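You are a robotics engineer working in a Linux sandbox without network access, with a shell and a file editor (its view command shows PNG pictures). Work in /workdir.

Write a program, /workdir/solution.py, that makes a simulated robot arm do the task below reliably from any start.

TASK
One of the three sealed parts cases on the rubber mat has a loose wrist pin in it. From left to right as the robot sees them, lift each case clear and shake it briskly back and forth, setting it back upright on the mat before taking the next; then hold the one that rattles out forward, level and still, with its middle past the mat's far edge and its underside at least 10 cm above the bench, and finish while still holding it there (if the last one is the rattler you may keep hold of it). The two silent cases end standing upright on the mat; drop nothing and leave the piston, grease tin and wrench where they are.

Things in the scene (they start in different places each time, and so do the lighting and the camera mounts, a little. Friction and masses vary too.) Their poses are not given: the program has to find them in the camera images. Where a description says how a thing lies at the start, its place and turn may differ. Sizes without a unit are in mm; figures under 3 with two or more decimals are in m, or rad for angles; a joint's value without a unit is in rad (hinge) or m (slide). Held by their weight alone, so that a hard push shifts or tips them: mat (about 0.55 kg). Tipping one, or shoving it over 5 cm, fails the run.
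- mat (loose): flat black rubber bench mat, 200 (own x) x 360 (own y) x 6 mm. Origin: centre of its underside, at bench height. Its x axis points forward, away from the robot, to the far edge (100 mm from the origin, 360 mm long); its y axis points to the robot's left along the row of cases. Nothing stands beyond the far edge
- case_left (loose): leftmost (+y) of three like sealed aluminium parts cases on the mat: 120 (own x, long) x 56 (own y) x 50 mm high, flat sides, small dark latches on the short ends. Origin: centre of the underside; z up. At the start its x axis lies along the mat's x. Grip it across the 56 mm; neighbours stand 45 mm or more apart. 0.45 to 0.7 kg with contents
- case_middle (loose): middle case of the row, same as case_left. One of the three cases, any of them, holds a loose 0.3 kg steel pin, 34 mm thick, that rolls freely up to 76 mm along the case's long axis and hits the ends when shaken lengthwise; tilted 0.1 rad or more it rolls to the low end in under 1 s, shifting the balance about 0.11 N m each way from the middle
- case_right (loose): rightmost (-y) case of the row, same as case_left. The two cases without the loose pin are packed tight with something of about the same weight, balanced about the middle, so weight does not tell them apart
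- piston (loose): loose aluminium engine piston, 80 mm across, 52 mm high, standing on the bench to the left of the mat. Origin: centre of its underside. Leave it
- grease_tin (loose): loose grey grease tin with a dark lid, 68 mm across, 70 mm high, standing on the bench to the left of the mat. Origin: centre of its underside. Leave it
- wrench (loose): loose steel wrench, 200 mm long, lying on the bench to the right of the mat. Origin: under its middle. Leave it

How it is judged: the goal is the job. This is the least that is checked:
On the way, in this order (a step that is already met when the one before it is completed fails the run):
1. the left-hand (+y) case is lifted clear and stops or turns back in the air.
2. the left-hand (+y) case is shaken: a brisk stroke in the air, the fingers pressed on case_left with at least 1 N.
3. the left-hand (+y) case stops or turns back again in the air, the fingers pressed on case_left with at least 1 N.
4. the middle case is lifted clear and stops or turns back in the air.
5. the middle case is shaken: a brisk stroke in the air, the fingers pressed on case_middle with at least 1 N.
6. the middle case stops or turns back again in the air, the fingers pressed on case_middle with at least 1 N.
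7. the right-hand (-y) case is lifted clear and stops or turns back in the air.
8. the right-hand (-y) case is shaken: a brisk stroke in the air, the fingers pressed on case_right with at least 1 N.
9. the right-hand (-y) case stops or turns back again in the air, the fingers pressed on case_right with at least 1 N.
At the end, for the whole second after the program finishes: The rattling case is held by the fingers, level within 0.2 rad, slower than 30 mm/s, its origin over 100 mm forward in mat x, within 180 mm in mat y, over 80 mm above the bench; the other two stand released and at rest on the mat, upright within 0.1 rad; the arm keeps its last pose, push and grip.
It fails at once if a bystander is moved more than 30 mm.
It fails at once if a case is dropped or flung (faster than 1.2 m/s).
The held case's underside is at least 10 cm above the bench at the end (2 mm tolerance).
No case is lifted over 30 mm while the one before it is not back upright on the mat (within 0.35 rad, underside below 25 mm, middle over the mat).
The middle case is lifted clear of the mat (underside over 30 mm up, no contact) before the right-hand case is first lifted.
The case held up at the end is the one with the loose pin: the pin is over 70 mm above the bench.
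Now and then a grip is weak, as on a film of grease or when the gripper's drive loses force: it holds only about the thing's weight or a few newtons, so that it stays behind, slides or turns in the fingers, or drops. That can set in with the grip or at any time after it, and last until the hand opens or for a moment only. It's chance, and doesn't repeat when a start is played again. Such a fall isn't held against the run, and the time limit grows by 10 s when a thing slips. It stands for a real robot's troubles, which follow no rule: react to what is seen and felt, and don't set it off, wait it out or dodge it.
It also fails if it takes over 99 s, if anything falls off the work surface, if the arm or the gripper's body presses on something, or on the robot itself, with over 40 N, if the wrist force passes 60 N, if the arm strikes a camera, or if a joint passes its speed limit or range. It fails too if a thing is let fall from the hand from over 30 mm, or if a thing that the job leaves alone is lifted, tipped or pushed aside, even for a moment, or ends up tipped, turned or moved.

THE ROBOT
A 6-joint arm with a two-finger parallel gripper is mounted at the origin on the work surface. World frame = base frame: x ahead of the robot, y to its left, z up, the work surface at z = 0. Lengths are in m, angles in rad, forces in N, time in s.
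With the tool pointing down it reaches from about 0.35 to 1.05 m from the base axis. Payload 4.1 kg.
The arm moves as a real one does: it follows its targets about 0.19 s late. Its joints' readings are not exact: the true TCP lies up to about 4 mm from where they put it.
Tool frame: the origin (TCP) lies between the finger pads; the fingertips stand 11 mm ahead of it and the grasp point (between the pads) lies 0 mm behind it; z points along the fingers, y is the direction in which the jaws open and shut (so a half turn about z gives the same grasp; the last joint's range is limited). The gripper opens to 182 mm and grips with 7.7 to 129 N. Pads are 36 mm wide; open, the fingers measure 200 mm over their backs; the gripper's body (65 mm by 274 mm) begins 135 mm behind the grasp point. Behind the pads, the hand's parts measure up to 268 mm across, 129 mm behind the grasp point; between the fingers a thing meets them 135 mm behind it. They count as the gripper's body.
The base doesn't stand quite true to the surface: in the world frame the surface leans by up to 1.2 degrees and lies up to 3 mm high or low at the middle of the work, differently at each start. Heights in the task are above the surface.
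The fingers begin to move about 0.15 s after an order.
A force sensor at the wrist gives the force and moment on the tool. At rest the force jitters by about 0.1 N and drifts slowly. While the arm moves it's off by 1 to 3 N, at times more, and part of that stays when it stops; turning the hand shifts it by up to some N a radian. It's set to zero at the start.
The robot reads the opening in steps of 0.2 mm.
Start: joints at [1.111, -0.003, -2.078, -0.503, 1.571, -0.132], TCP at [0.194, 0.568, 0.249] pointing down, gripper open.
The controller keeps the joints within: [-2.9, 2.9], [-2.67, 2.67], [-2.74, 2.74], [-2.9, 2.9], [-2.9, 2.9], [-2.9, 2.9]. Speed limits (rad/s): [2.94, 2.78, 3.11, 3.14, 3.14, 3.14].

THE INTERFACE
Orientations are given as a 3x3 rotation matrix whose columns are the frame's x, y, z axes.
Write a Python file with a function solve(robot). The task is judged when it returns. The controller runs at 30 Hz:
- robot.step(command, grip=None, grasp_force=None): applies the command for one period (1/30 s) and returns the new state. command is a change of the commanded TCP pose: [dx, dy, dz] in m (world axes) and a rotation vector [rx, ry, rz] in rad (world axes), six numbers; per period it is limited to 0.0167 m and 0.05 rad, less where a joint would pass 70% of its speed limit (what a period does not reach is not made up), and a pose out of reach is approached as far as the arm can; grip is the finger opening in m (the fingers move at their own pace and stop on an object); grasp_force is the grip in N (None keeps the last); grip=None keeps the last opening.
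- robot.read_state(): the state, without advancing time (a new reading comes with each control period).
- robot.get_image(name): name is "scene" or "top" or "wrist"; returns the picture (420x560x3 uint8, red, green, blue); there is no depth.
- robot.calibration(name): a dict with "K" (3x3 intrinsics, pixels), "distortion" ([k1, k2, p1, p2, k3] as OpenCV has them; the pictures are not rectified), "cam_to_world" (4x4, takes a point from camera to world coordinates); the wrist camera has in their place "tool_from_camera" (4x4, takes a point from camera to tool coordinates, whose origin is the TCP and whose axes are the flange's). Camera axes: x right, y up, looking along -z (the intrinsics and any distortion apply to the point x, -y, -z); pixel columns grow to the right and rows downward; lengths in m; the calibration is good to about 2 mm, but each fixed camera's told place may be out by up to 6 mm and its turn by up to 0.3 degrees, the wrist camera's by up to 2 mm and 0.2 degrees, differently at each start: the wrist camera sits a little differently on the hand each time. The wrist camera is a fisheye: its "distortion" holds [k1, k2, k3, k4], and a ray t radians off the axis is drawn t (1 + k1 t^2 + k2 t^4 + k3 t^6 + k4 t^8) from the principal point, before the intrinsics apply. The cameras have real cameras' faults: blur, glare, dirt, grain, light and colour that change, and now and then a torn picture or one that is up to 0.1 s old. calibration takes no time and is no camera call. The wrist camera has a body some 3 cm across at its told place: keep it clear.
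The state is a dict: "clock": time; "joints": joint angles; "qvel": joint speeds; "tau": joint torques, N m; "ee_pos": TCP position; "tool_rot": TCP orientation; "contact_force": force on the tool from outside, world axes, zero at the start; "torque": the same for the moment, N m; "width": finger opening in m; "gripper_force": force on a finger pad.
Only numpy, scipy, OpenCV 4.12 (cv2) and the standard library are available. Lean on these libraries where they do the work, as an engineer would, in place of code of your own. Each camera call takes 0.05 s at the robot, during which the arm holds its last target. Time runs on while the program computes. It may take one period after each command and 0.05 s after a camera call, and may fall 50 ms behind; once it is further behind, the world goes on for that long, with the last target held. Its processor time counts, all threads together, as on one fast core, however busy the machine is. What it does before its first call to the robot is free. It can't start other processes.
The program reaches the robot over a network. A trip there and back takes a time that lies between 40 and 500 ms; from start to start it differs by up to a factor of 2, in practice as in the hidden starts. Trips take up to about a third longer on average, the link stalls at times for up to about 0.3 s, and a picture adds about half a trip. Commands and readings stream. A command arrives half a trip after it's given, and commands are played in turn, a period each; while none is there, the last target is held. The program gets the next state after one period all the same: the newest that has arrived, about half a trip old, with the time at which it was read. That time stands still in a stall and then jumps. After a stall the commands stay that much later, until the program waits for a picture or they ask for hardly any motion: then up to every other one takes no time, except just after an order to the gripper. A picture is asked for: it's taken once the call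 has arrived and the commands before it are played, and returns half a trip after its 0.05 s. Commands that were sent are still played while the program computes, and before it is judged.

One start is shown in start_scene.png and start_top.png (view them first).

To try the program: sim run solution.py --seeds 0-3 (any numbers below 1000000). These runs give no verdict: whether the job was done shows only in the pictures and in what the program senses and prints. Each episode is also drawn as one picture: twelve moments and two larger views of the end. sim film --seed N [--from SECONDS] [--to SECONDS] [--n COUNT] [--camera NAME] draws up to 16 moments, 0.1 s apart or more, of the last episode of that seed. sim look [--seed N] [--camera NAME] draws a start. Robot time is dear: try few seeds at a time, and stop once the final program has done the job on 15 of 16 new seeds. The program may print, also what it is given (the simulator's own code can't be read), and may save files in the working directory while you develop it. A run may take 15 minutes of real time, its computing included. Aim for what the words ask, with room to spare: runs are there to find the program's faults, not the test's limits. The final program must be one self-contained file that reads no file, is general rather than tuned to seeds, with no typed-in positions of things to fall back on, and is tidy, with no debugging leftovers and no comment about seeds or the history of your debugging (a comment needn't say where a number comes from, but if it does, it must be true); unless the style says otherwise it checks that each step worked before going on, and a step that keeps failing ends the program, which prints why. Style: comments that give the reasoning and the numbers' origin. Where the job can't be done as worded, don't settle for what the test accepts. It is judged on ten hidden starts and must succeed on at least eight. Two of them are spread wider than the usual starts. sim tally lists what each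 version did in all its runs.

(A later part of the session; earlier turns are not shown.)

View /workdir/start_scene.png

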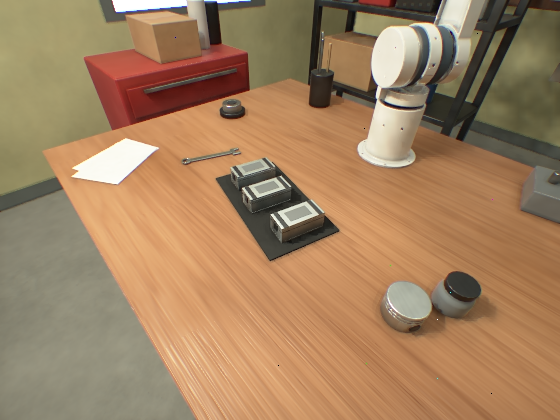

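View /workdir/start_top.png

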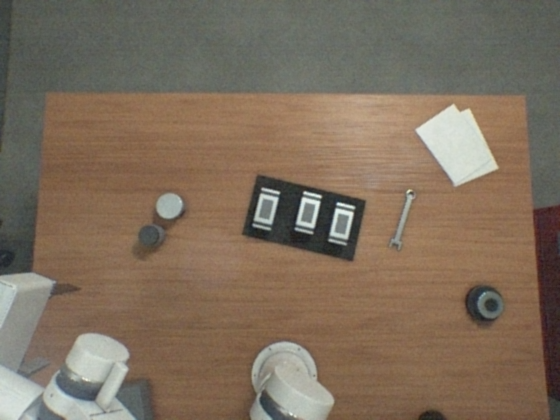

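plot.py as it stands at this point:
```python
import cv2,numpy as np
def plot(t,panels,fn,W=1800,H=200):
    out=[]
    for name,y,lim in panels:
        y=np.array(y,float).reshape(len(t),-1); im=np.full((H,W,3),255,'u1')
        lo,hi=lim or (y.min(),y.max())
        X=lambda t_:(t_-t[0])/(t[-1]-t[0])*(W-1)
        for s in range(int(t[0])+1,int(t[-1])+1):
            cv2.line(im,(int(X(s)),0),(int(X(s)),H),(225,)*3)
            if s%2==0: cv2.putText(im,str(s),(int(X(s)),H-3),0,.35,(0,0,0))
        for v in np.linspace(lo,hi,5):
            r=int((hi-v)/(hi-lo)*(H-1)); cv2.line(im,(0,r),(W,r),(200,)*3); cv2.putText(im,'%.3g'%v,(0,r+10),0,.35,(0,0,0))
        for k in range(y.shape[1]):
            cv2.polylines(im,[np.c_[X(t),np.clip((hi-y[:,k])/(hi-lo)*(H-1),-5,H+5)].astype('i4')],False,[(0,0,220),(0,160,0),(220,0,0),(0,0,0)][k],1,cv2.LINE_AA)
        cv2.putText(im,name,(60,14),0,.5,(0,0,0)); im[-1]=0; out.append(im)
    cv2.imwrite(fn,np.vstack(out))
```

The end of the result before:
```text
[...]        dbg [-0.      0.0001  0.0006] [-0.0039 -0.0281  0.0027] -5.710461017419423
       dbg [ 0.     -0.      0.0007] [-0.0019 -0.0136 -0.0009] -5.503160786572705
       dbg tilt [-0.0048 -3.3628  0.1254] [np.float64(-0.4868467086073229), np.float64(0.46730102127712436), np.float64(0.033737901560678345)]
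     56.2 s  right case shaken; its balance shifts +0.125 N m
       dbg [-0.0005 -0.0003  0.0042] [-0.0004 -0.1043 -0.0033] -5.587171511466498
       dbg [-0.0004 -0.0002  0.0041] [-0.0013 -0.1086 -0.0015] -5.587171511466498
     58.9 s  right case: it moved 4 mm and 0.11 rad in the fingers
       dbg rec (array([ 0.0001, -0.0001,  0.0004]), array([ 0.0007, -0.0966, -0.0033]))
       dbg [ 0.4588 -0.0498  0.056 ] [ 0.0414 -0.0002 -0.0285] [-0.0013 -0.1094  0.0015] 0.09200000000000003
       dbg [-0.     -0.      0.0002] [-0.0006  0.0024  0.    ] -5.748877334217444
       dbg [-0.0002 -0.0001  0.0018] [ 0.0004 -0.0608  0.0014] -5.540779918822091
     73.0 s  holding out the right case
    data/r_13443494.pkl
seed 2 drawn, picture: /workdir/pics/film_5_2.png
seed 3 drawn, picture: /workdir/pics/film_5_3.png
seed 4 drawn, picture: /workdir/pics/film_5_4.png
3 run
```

```bash
cd /workdir; cat > show.py <<'E'
import pickle,sys,cv2,numpy as np
from plot import plot
from scipy.spatial.transform import Rotation as Rot
d=pickle.load(open(sys.argv[1],'rb')); L=d['log']
cmd=np.cumsum([l[0] for l in L],0); cmd[:,:3]+=L[0][2]['ee_pos']
t=np.array([l[2]['clock'] for l in L]); a,b=(float(sys.argv[2]),float(sys.argv[3])) if len(sys.argv)>2 else (0,1e9)
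k=(t>=a)&(t<=b); S=[l[2] for l,x in zip(L,k) if x]; t=t[k]; cmd=cmd[k]
P=np.array([s['ee_pos'] for s in S])
plot(t,[('F',[s['contact_force'] for s in S],(-12,28)),('M tool',[s['tool_rot'].T@s['torque'] for s in S],(-.8,.8)),
('err',P-cmd[:,:3],(-.008,.008)),('w',[s['width'] for s in S],(.03,.1)),('gf',[s['gripper_force'] for s in S],(0,80)),('z',P[:,2],(0.02,.18)),
('v',np.gradient(P,axis=0)*30,(-.6,.6)),('qv',[np.abs(s['qvel']).max() for s in S],(0,.2))],'p.png',H=170)
E
python3 show.py data/r_13404226.pkl; cp p.png p1.png; python3 show.py data/r_13443494.pkl 36 75
```

View /workdir/p1.png

View /workdir/p.png

View /workdir/pics/film_5_4.png

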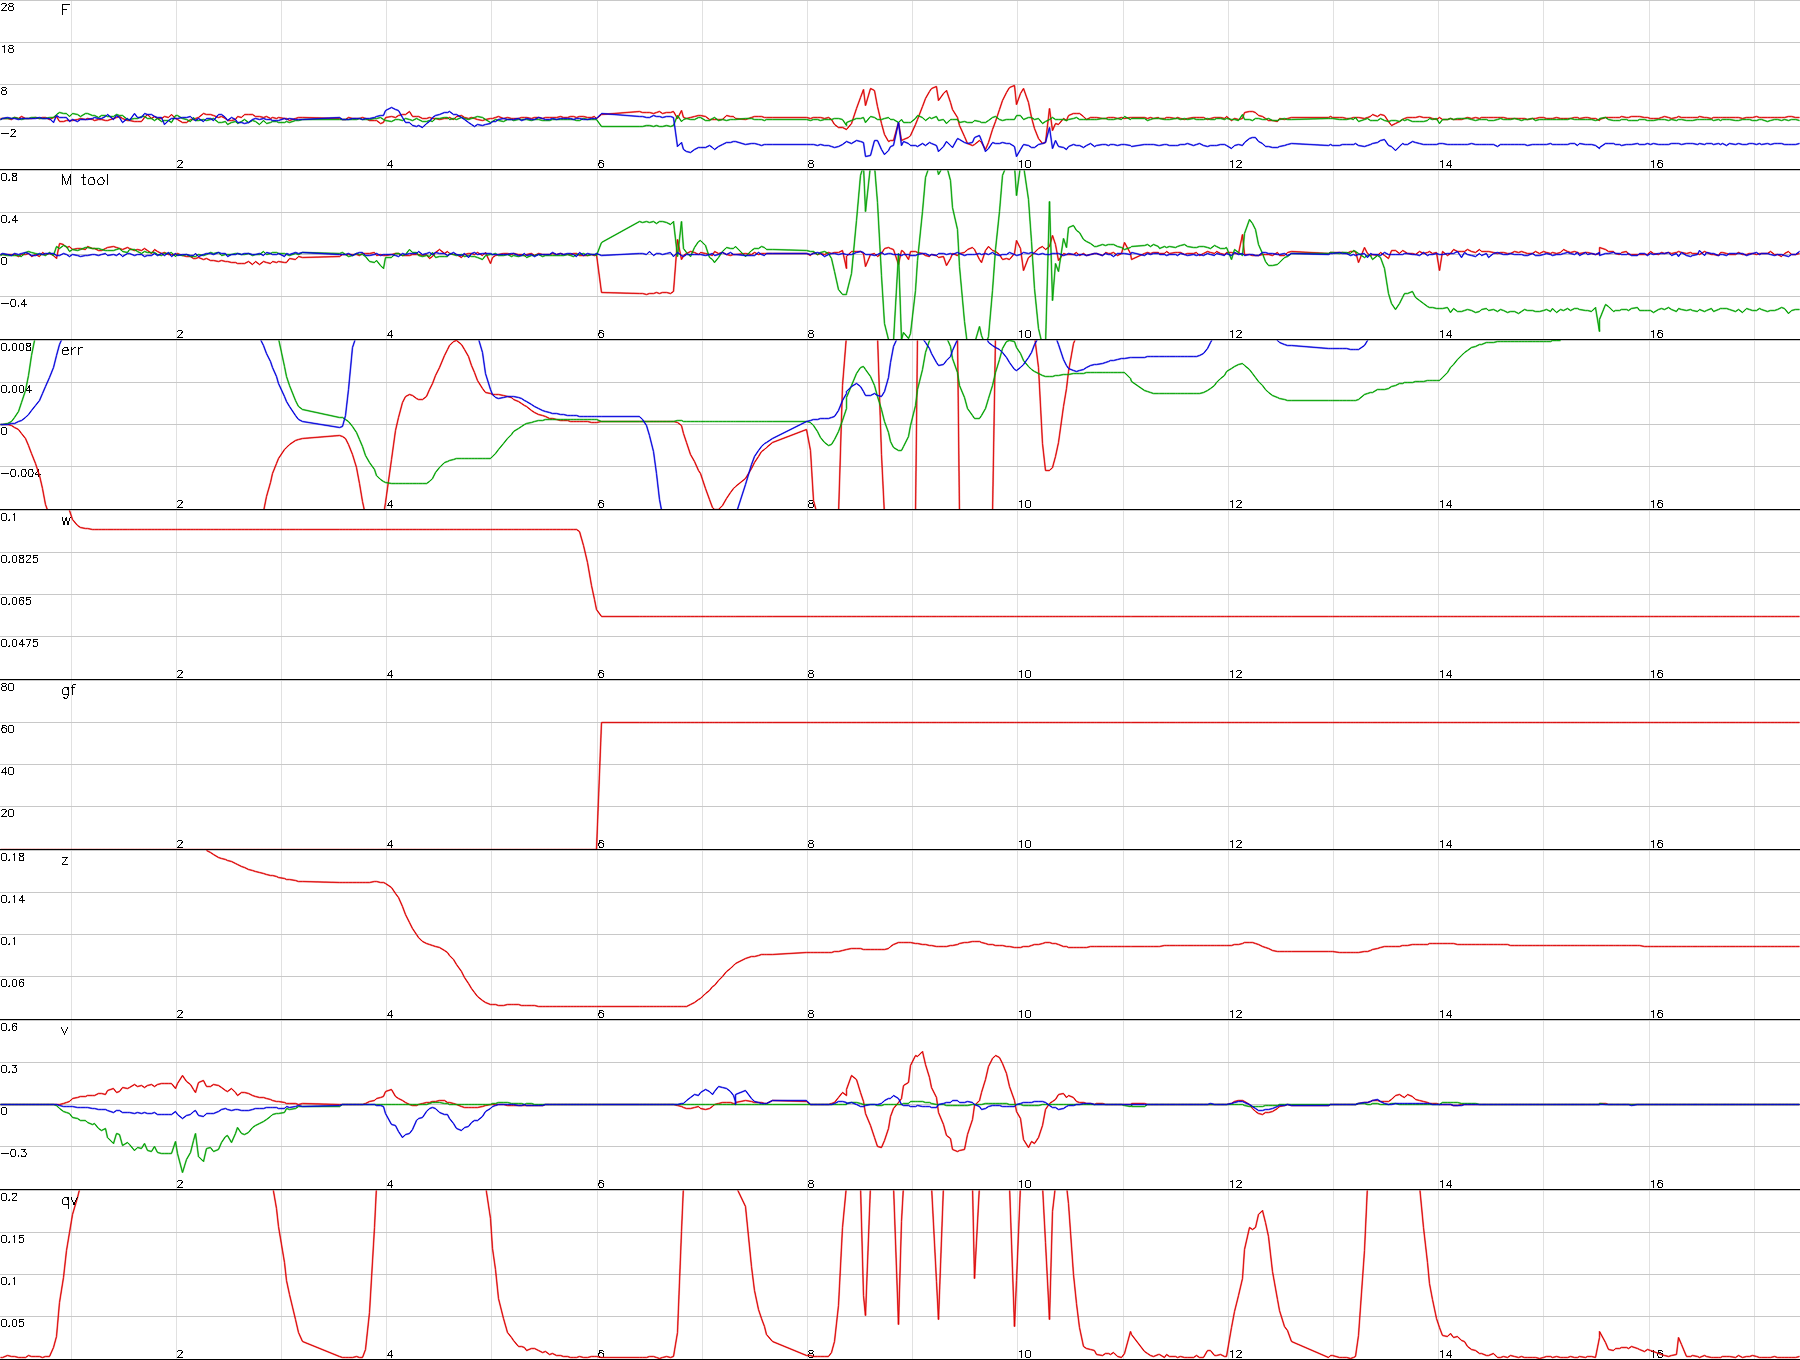

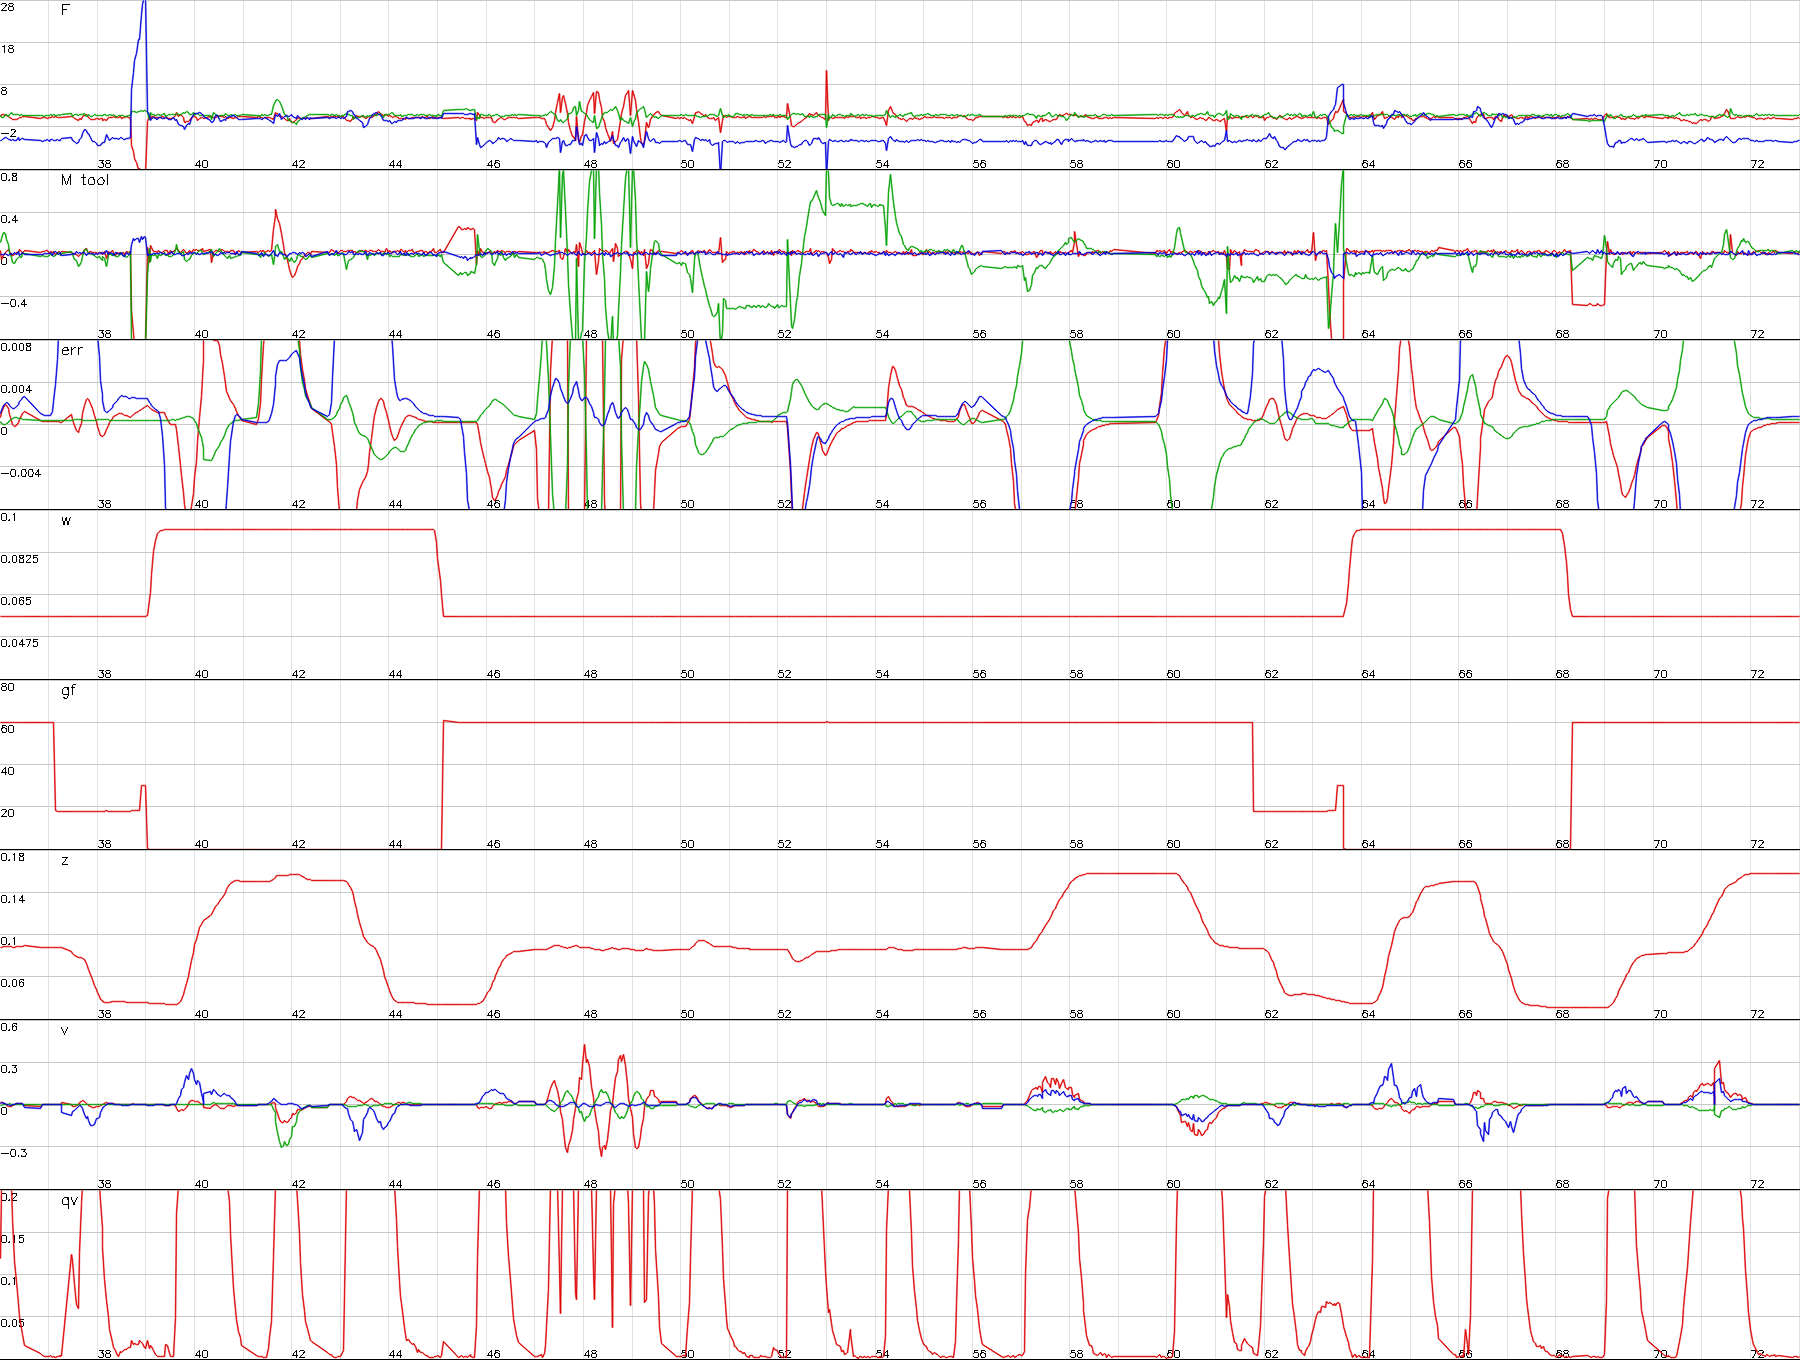

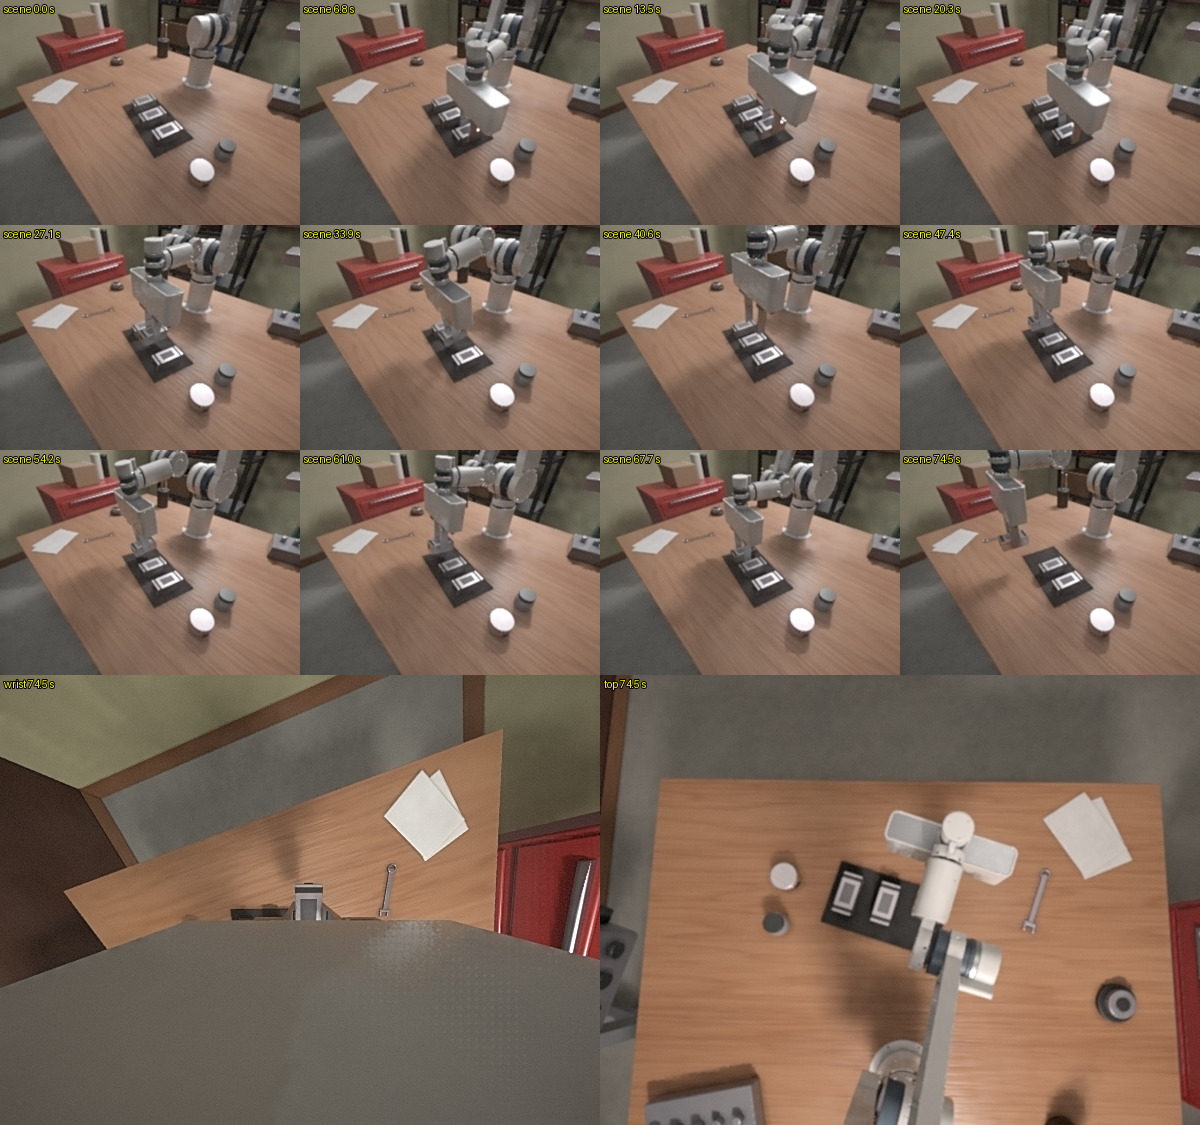

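```bash
cd /workdir; cat > kin.py <<'E'
import pickle,glob,numpy as np
from scipy.optimize import least_squares
np.set_printoptions(precision=4,suppress=True)
S=[l[2] for f in glob.glob('data/r_*') for l in pickle.load(open(f,'rb'))['log']]
S3=[l[2] for l in pickle.load(open('data/r_13404226.pkl','rb'))['log']]
Q=np.array([s['joints'] for s in S3]); print(Q.min(0),Q.max(0))
for s in S3[100::25]: print(round(s['clock'],1),s['joints'],s['ee_pos'],s['tool_rot'][:,2])
Q=np.array([s['joints'] for s in S]);P=np.array([s['ee_pos'] for s in S]);Z=np.array([s['tool_rot'][:,2] for s in S])
def res(x):
    W=P-x[0]*Z-[0,0,x[1]]; return np.linalg.norm(W,axis=1)-np.sqrt(np.abs(x[2]+x[3]*np.cos(Q[:,2])+x[4]*np.sin(Q[:,2])))
r=least_squares(res,[.35,.3,.5,.45,0]); print(r.x,np.abs(r.fun).max(),r.fun.std())
x=r.x
for q in (-2.74,-2.7,-2.65,-2.6): 
    d=np.sqrt(x[2]+x[3]*np.cos(q)+x[4]*np.sin(q)); print(q,d,[np.sqrt(d*d-(z+x[0]-x[1])**2) for z in (.03,.08,.15)])
E
python3 kin.py
cat > off3.py <<'E'
import pickle,glob,sys,cv2,numpy as np,solution as S
np.set_printoptions(precision=4,suppress=True,linewidth=200)
class R:
    def calibration(s,n): return d['cal'][n]
    def get_image(s,n): return s.im
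inner=S.edge_model([((.054, 0), (.054, 0.025), (1, 0)),((.042, 0), (.042, 0.025), (-1, 0)),((.03, 0), (.03, 0.014), (1, 0)),((0, .0168), (0.027, .0168), (0, 1))], 0.003)
for f in sorted(glob.glob('data/r_*')):
  d=pickle.load(open(f,'rb')); r=R(); C=S.Camera(r,'wrist'); print(f)
  for n,im,s in d['img']:
    if n!='wrist' or s['gripper_force']<30: continue
    o=[]
    for ch,M in((None,S.HELD_EDGES),(2,S.HELD_EDGES),(None,inner)):
        r.im=im if ch is None else im[...,2:]; v=C.look(np.eye(4))
        l=v.refine(S.FLIP@S.pose((0,0,.026)),M,(0.01, 0.003, 0.01, 0.01, 0.2, 0.01))
        o+=[*(S.apply(l,np.array([.042,0,0]))[[0,2]]*1000).round(1),round(S.difference(S.FLIP,l)[1][1],2),round(v.score(l,M),2)]
    print('%5.1f z%.2f'%(s['clock'],s['ee_pos'][2]),' | '.join(' '.join('%6.2f'%x for x in o[i:i+4]) for i in(0,4,8)))
E
python3 off3.py
```

```text
[-0.003  -0.4139 -2.7417 -1.4058  1.5685 -0.1315] [ 1.1105  0.2056 -2.0783 -0.5031  1.5771 -0.0014]
4.0 [-0.003  -0.3137 -2.6215 -0.747   1.5708 -0.0517] [0.4035 0.0775 0.149 ] [ 0.01   -0.     -0.9999]
4.8 [ 0.0026  0.1315 -2.6885 -1.2576  1.5708 -0.0546] [0.4187 0.0798 0.0486] [ 0.0084  0.     -1.    ]
5.7 [ 0.0117  0.2052 -2.7003 -1.3367  1.5708 -0.0546] [0.4135 0.0835 0.0316] [ 0.002  0.    -1.   ]
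6.8 [ 0.0117  0.2033 -2.7004 -1.3335  1.5704 -0.0546] [0.413  0.0834 0.0317] [ 0.0006 -0.0004 -1.    ]
7.6 [ 0.0117 -0.0361 -2.6735 -1.0642  1.5704 -0.0546] [0.4109 0.0834 0.081 ] [-0.0025 -0.0004 -1.    ]
8.8 [ 0.0145 -0.109  -2.702  -1.0153  1.5704 -0.0546] [0.3931 0.0843 0.0872] [-0.0069 -0.0005 -1.    ]
9.6 [ 0.0221 -0.1472 -2.7042 -0.9812  1.5704 -0.0503] [0.389  0.0872 0.0937] [-0.0049 -0.0005 -1.    ]
10.4 [ 0.0221 -0.0595 -2.6425 -0.994   1.5704 -0.0477] [0.4148 0.0877 0.0888] [-0.0181 -0.0008 -0.9998]
11.3 [ 0.019  -0.0367 -2.6245 -1.0029  1.5685 -0.0477] [0.4247 0.0861 0.0891] [-0.0141 -0.0025 -0.9999]
12.1 [ 0.0186 -0.0384 -2.6245 -1.0075  1.5685 -0.0477] [0.4266 0.086  0.0908] [-0.0078 -0.0024 -1.    ]
13.2 [ 0.0106 -0.0394 -2.6696 -1.0609  1.5689 -0.0554] [0.4134 0.0825 0.0833] [ 0.0016 -0.0019 -1.    ]
14.1 [ 0.0113  0.0651 -2.7416 -1.3972  1.5756 -0.0494] [0.4372 0.0851 0.0912] [ 0.1605  0.0066 -0.987 ]
14.9 [ 0.018   0.0688 -2.7417 -1.3989  1.5756 -0.0475] [0.4362 0.088  0.09  ] [ 0.1584  0.0076 -0.9873]
15.7 [ 0.018   0.0714 -2.7417 -1.4017  1.5771 -0.0475] [0.4363 0.0885 0.0896] [ 0.1586  0.0091 -0.9873]
16.6 [ 0.018   0.0759 -2.7417 -1.4058  1.5771 -0.0465] [0.4364 0.0885 0.0888] [ 0.1582  0.0091 -0.9874]
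17.4 [ 0.018   0.0759 -2.7417 -1.4058  1.5771 -0.0465] [0.4364 0.0885 0.0887] [ 0.1581  0.0091 -0.9874]
[ 0.3645  0.2958  0.5403  0.4721 -0.174 ] 0.00999578790167005 0.002077262727244298
-2.74 0.41685398924962874 [np.float64(0.40499265188335476), np.float64(0.38941719353321147), np.float64(0.3548564980030116)]
-2.7 0.43340982408418033 [np.float64(0.4220140700721514), np.float64(0.40709038047911816), np.float64(0.37416568714182213)]
-2.65 0.4541259891819848 [np.float64(0.44326314281327156), np.float64(0.4290791492445995), np.float64(0.39797776303726823)]
-2.6 0.4748177275604892 [np.float64(0.4644390962568607), np.float64(0.4509216968295715), np.float64(0.42143535711582)]
data/r_13404226.pkl
  6.0 z0.03  42.10 -24.40  -0.04   0.95 |  42.10 -24.00  -0.06   0.94 |  42.00 -23.50  -0.08   0.93
  7.7 z0.08  42.10 -24.10  -0.02   0.98 |  42.00 -23.80  -0.04   0.97 |  41.80 -22.20  -0.07   0.97
 12.6 z0.08  42.10 -24.40  -0.03   0.97 |  42.10 -23.90  -0.05   0.96 |  41.90 -23.20  -0.06   0.96
data/r_13431498.pkl
  5.8 z0.04  43.20 -24.60  -0.00   0.99 |  43.20 -24.30   0.01   0.99 |  43.00 -22.10  -0.06   0.99
  7.1 z0.09  43.20 -24.50  -0.01   0.99 |  43.20 -24.60   0.01   0.99 |  43.00 -22.80  -0.05   0.99
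  9.9 z0.09  43.30 -24.70  -0.02   0.99 |  43.30 -24.70   0.00   0.99 |  43.00 -22.40  -0.09   0.99
 16.2 z0.09  43.30 -24.90   0.01   0.99 |  43.30 -24.80   0.02   0.99 |  43.10 -23.00  -0.03   0.99
 24.1 z0.03  41.30 -23.30  -0.02   0.97 |  41.30 -23.50  -0.01   0.97 |  41.50 -25.30   0.04   0.96
 25.6 z0.08  41.30 -23.20  -0.03   0.99 |  41.30 -23.20  -0.01   0.99 |  41.50 -25.10   0.05   0.98
 28.5 z0.08  41.30 -23.60  -0.02   0.96 |  41.40 -23.40  -0.01   0.95 |  41.60 -25.90   0.05   0.94
 35.0 z0.09  41.30 -23.30  -0.02   0.99 |  41.30 -23.30  -0.01   0.99 |  41.40 -24.40   0.03   0.98
 43.0 z0.03  41.20 -22.30  -0.03   0.99 |  41.10 -21.70  -0.04   0.99 |  41.10 -21.80  -0.03   0.98
 44.5 z0.08  41.20 -22.20  -0.02   0.99 |  41.20 -21.80  -0.03   0.98 |  41.20 -22.30  -0.00   0.98
 47.3 z0.08  41.10 -22.10  -0.03   0.99 |  41.10 -21.80  -0.03   0.98 |  41.10 -21.70  -0.02   0.98
 53.6 z0.09  41.20 -22.30  -0.04   0.99 |  41.20 -21.60  -0.05   0.99 |  41.20 -22.40  -0.02   0.99
 56.3 z0.16  41.60 -25.80   0.08   0.85 |  41.10 -21.00  -0.06   0.96 |  41.40 -23.30   0.02   0.98
data/r_13443494.pkl
  6.2 z0.03  43.50 -24.20  -0.08   1.00 |  43.80 -24.90  -0.07   1.00 |  43.20 -21.50  -0.15   1.00
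  7.7 z0.08  43.50 -24.10  -0.07   1.00 |  43.70 -24.60  -0.09   1.00 |  43.10 -21.30  -0.13   1.00
 10.6 z0.09  43.40 -23.90  -0.08   1.00 |  43.70 -24.90  -0.07   1.00 |  43.10 -21.20  -0.14   1.00
 17.3 z0.09  43.50 -24.20  -0.07   1.00 |  43.70 -25.00  -0.09   1.00 |  43.10 -21.20  -0.14   1.00
 25.5 z0.04  40.80 -23.20  -0.06   0.99 |  41.10 -24.10  -0.07   1.00 |  40.60 -21.90  -0.10   1.00
 27.0 z0.09  40.70 -23.00  -0.06   1.00 |  41.00 -23.70  -0.08   1.00 |  40.50 -21.50  -0.11   1.00
 29.9 z0.09  40.80 -23.20  -0.07   0.99 |  40.90 -23.30  -0.09   1.00 |  40.60 -22.00  -0.10   1.00
 36.5 z0.09  40.80 -23.00  -0.06   1.00 |  41.00 -23.60  -0.09   1.00 |  40.50 -21.50  -0.11   1.00
 45.1 z0.03  41.40 -24.50  -0.10   1.00 |  41.40 -24.20  -0.12   1.00 |  41.40 -24.20  -0.14   1.00
 46.7 z0.08  41.40 -24.30  -0.11   1.00 |  41.40 -24.00  -0.14   1.00 |  41.40 -24.70  -0.13   1.00
 49.6 z0.08  41.40 -24.20  -0.11   1.00 |  41.50 -24.20  -0.14   1.00 |  41.30 -23.70  -0.14   1.00
 56.2 z0.09  41.40 -23.80  -0.11   1.00 |  41.40 -23.30  -0.14   1.00 |  41.50 -24.20  -0.13   1.00
 58.9 z0.16  40.90 -20.40  -0.20   0.93 |  41.20 -21.70  -0.18   1.00 |  41.40 -23.50  -0.16   1.00
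 58.9 z0.16  40.90 -20.10  -0.20   0.93 |  41.20 -21.60  -0.18   1.00 |  41.40 -23.30  -0.16   1.00
 58.9 z0.16  40.90 -20.10  -0.19   0.93 |  41.20 -21.90  -0.18   1.00 |  41.40 -23.40  -0.16   1.00
 68.3 z0.03  43.30 -28.20  -0.11   1.00 |  43.40 -29.40  -0.08   1.00 |  43.30 -28.10  -0.14   1.00
 69.9 z0.08  43.30 -27.90  -0.11   1.00 |  43.30 -28.80  -0.08   0.99 |  43.30 -28.00  -0.13   1.00
 72.6 z0.16  43.10 -26.60  -0.16   0.91 |  43.00 -26.10  -0.16   0.99 |  43.40 -28.80  -0.13   1.00
```

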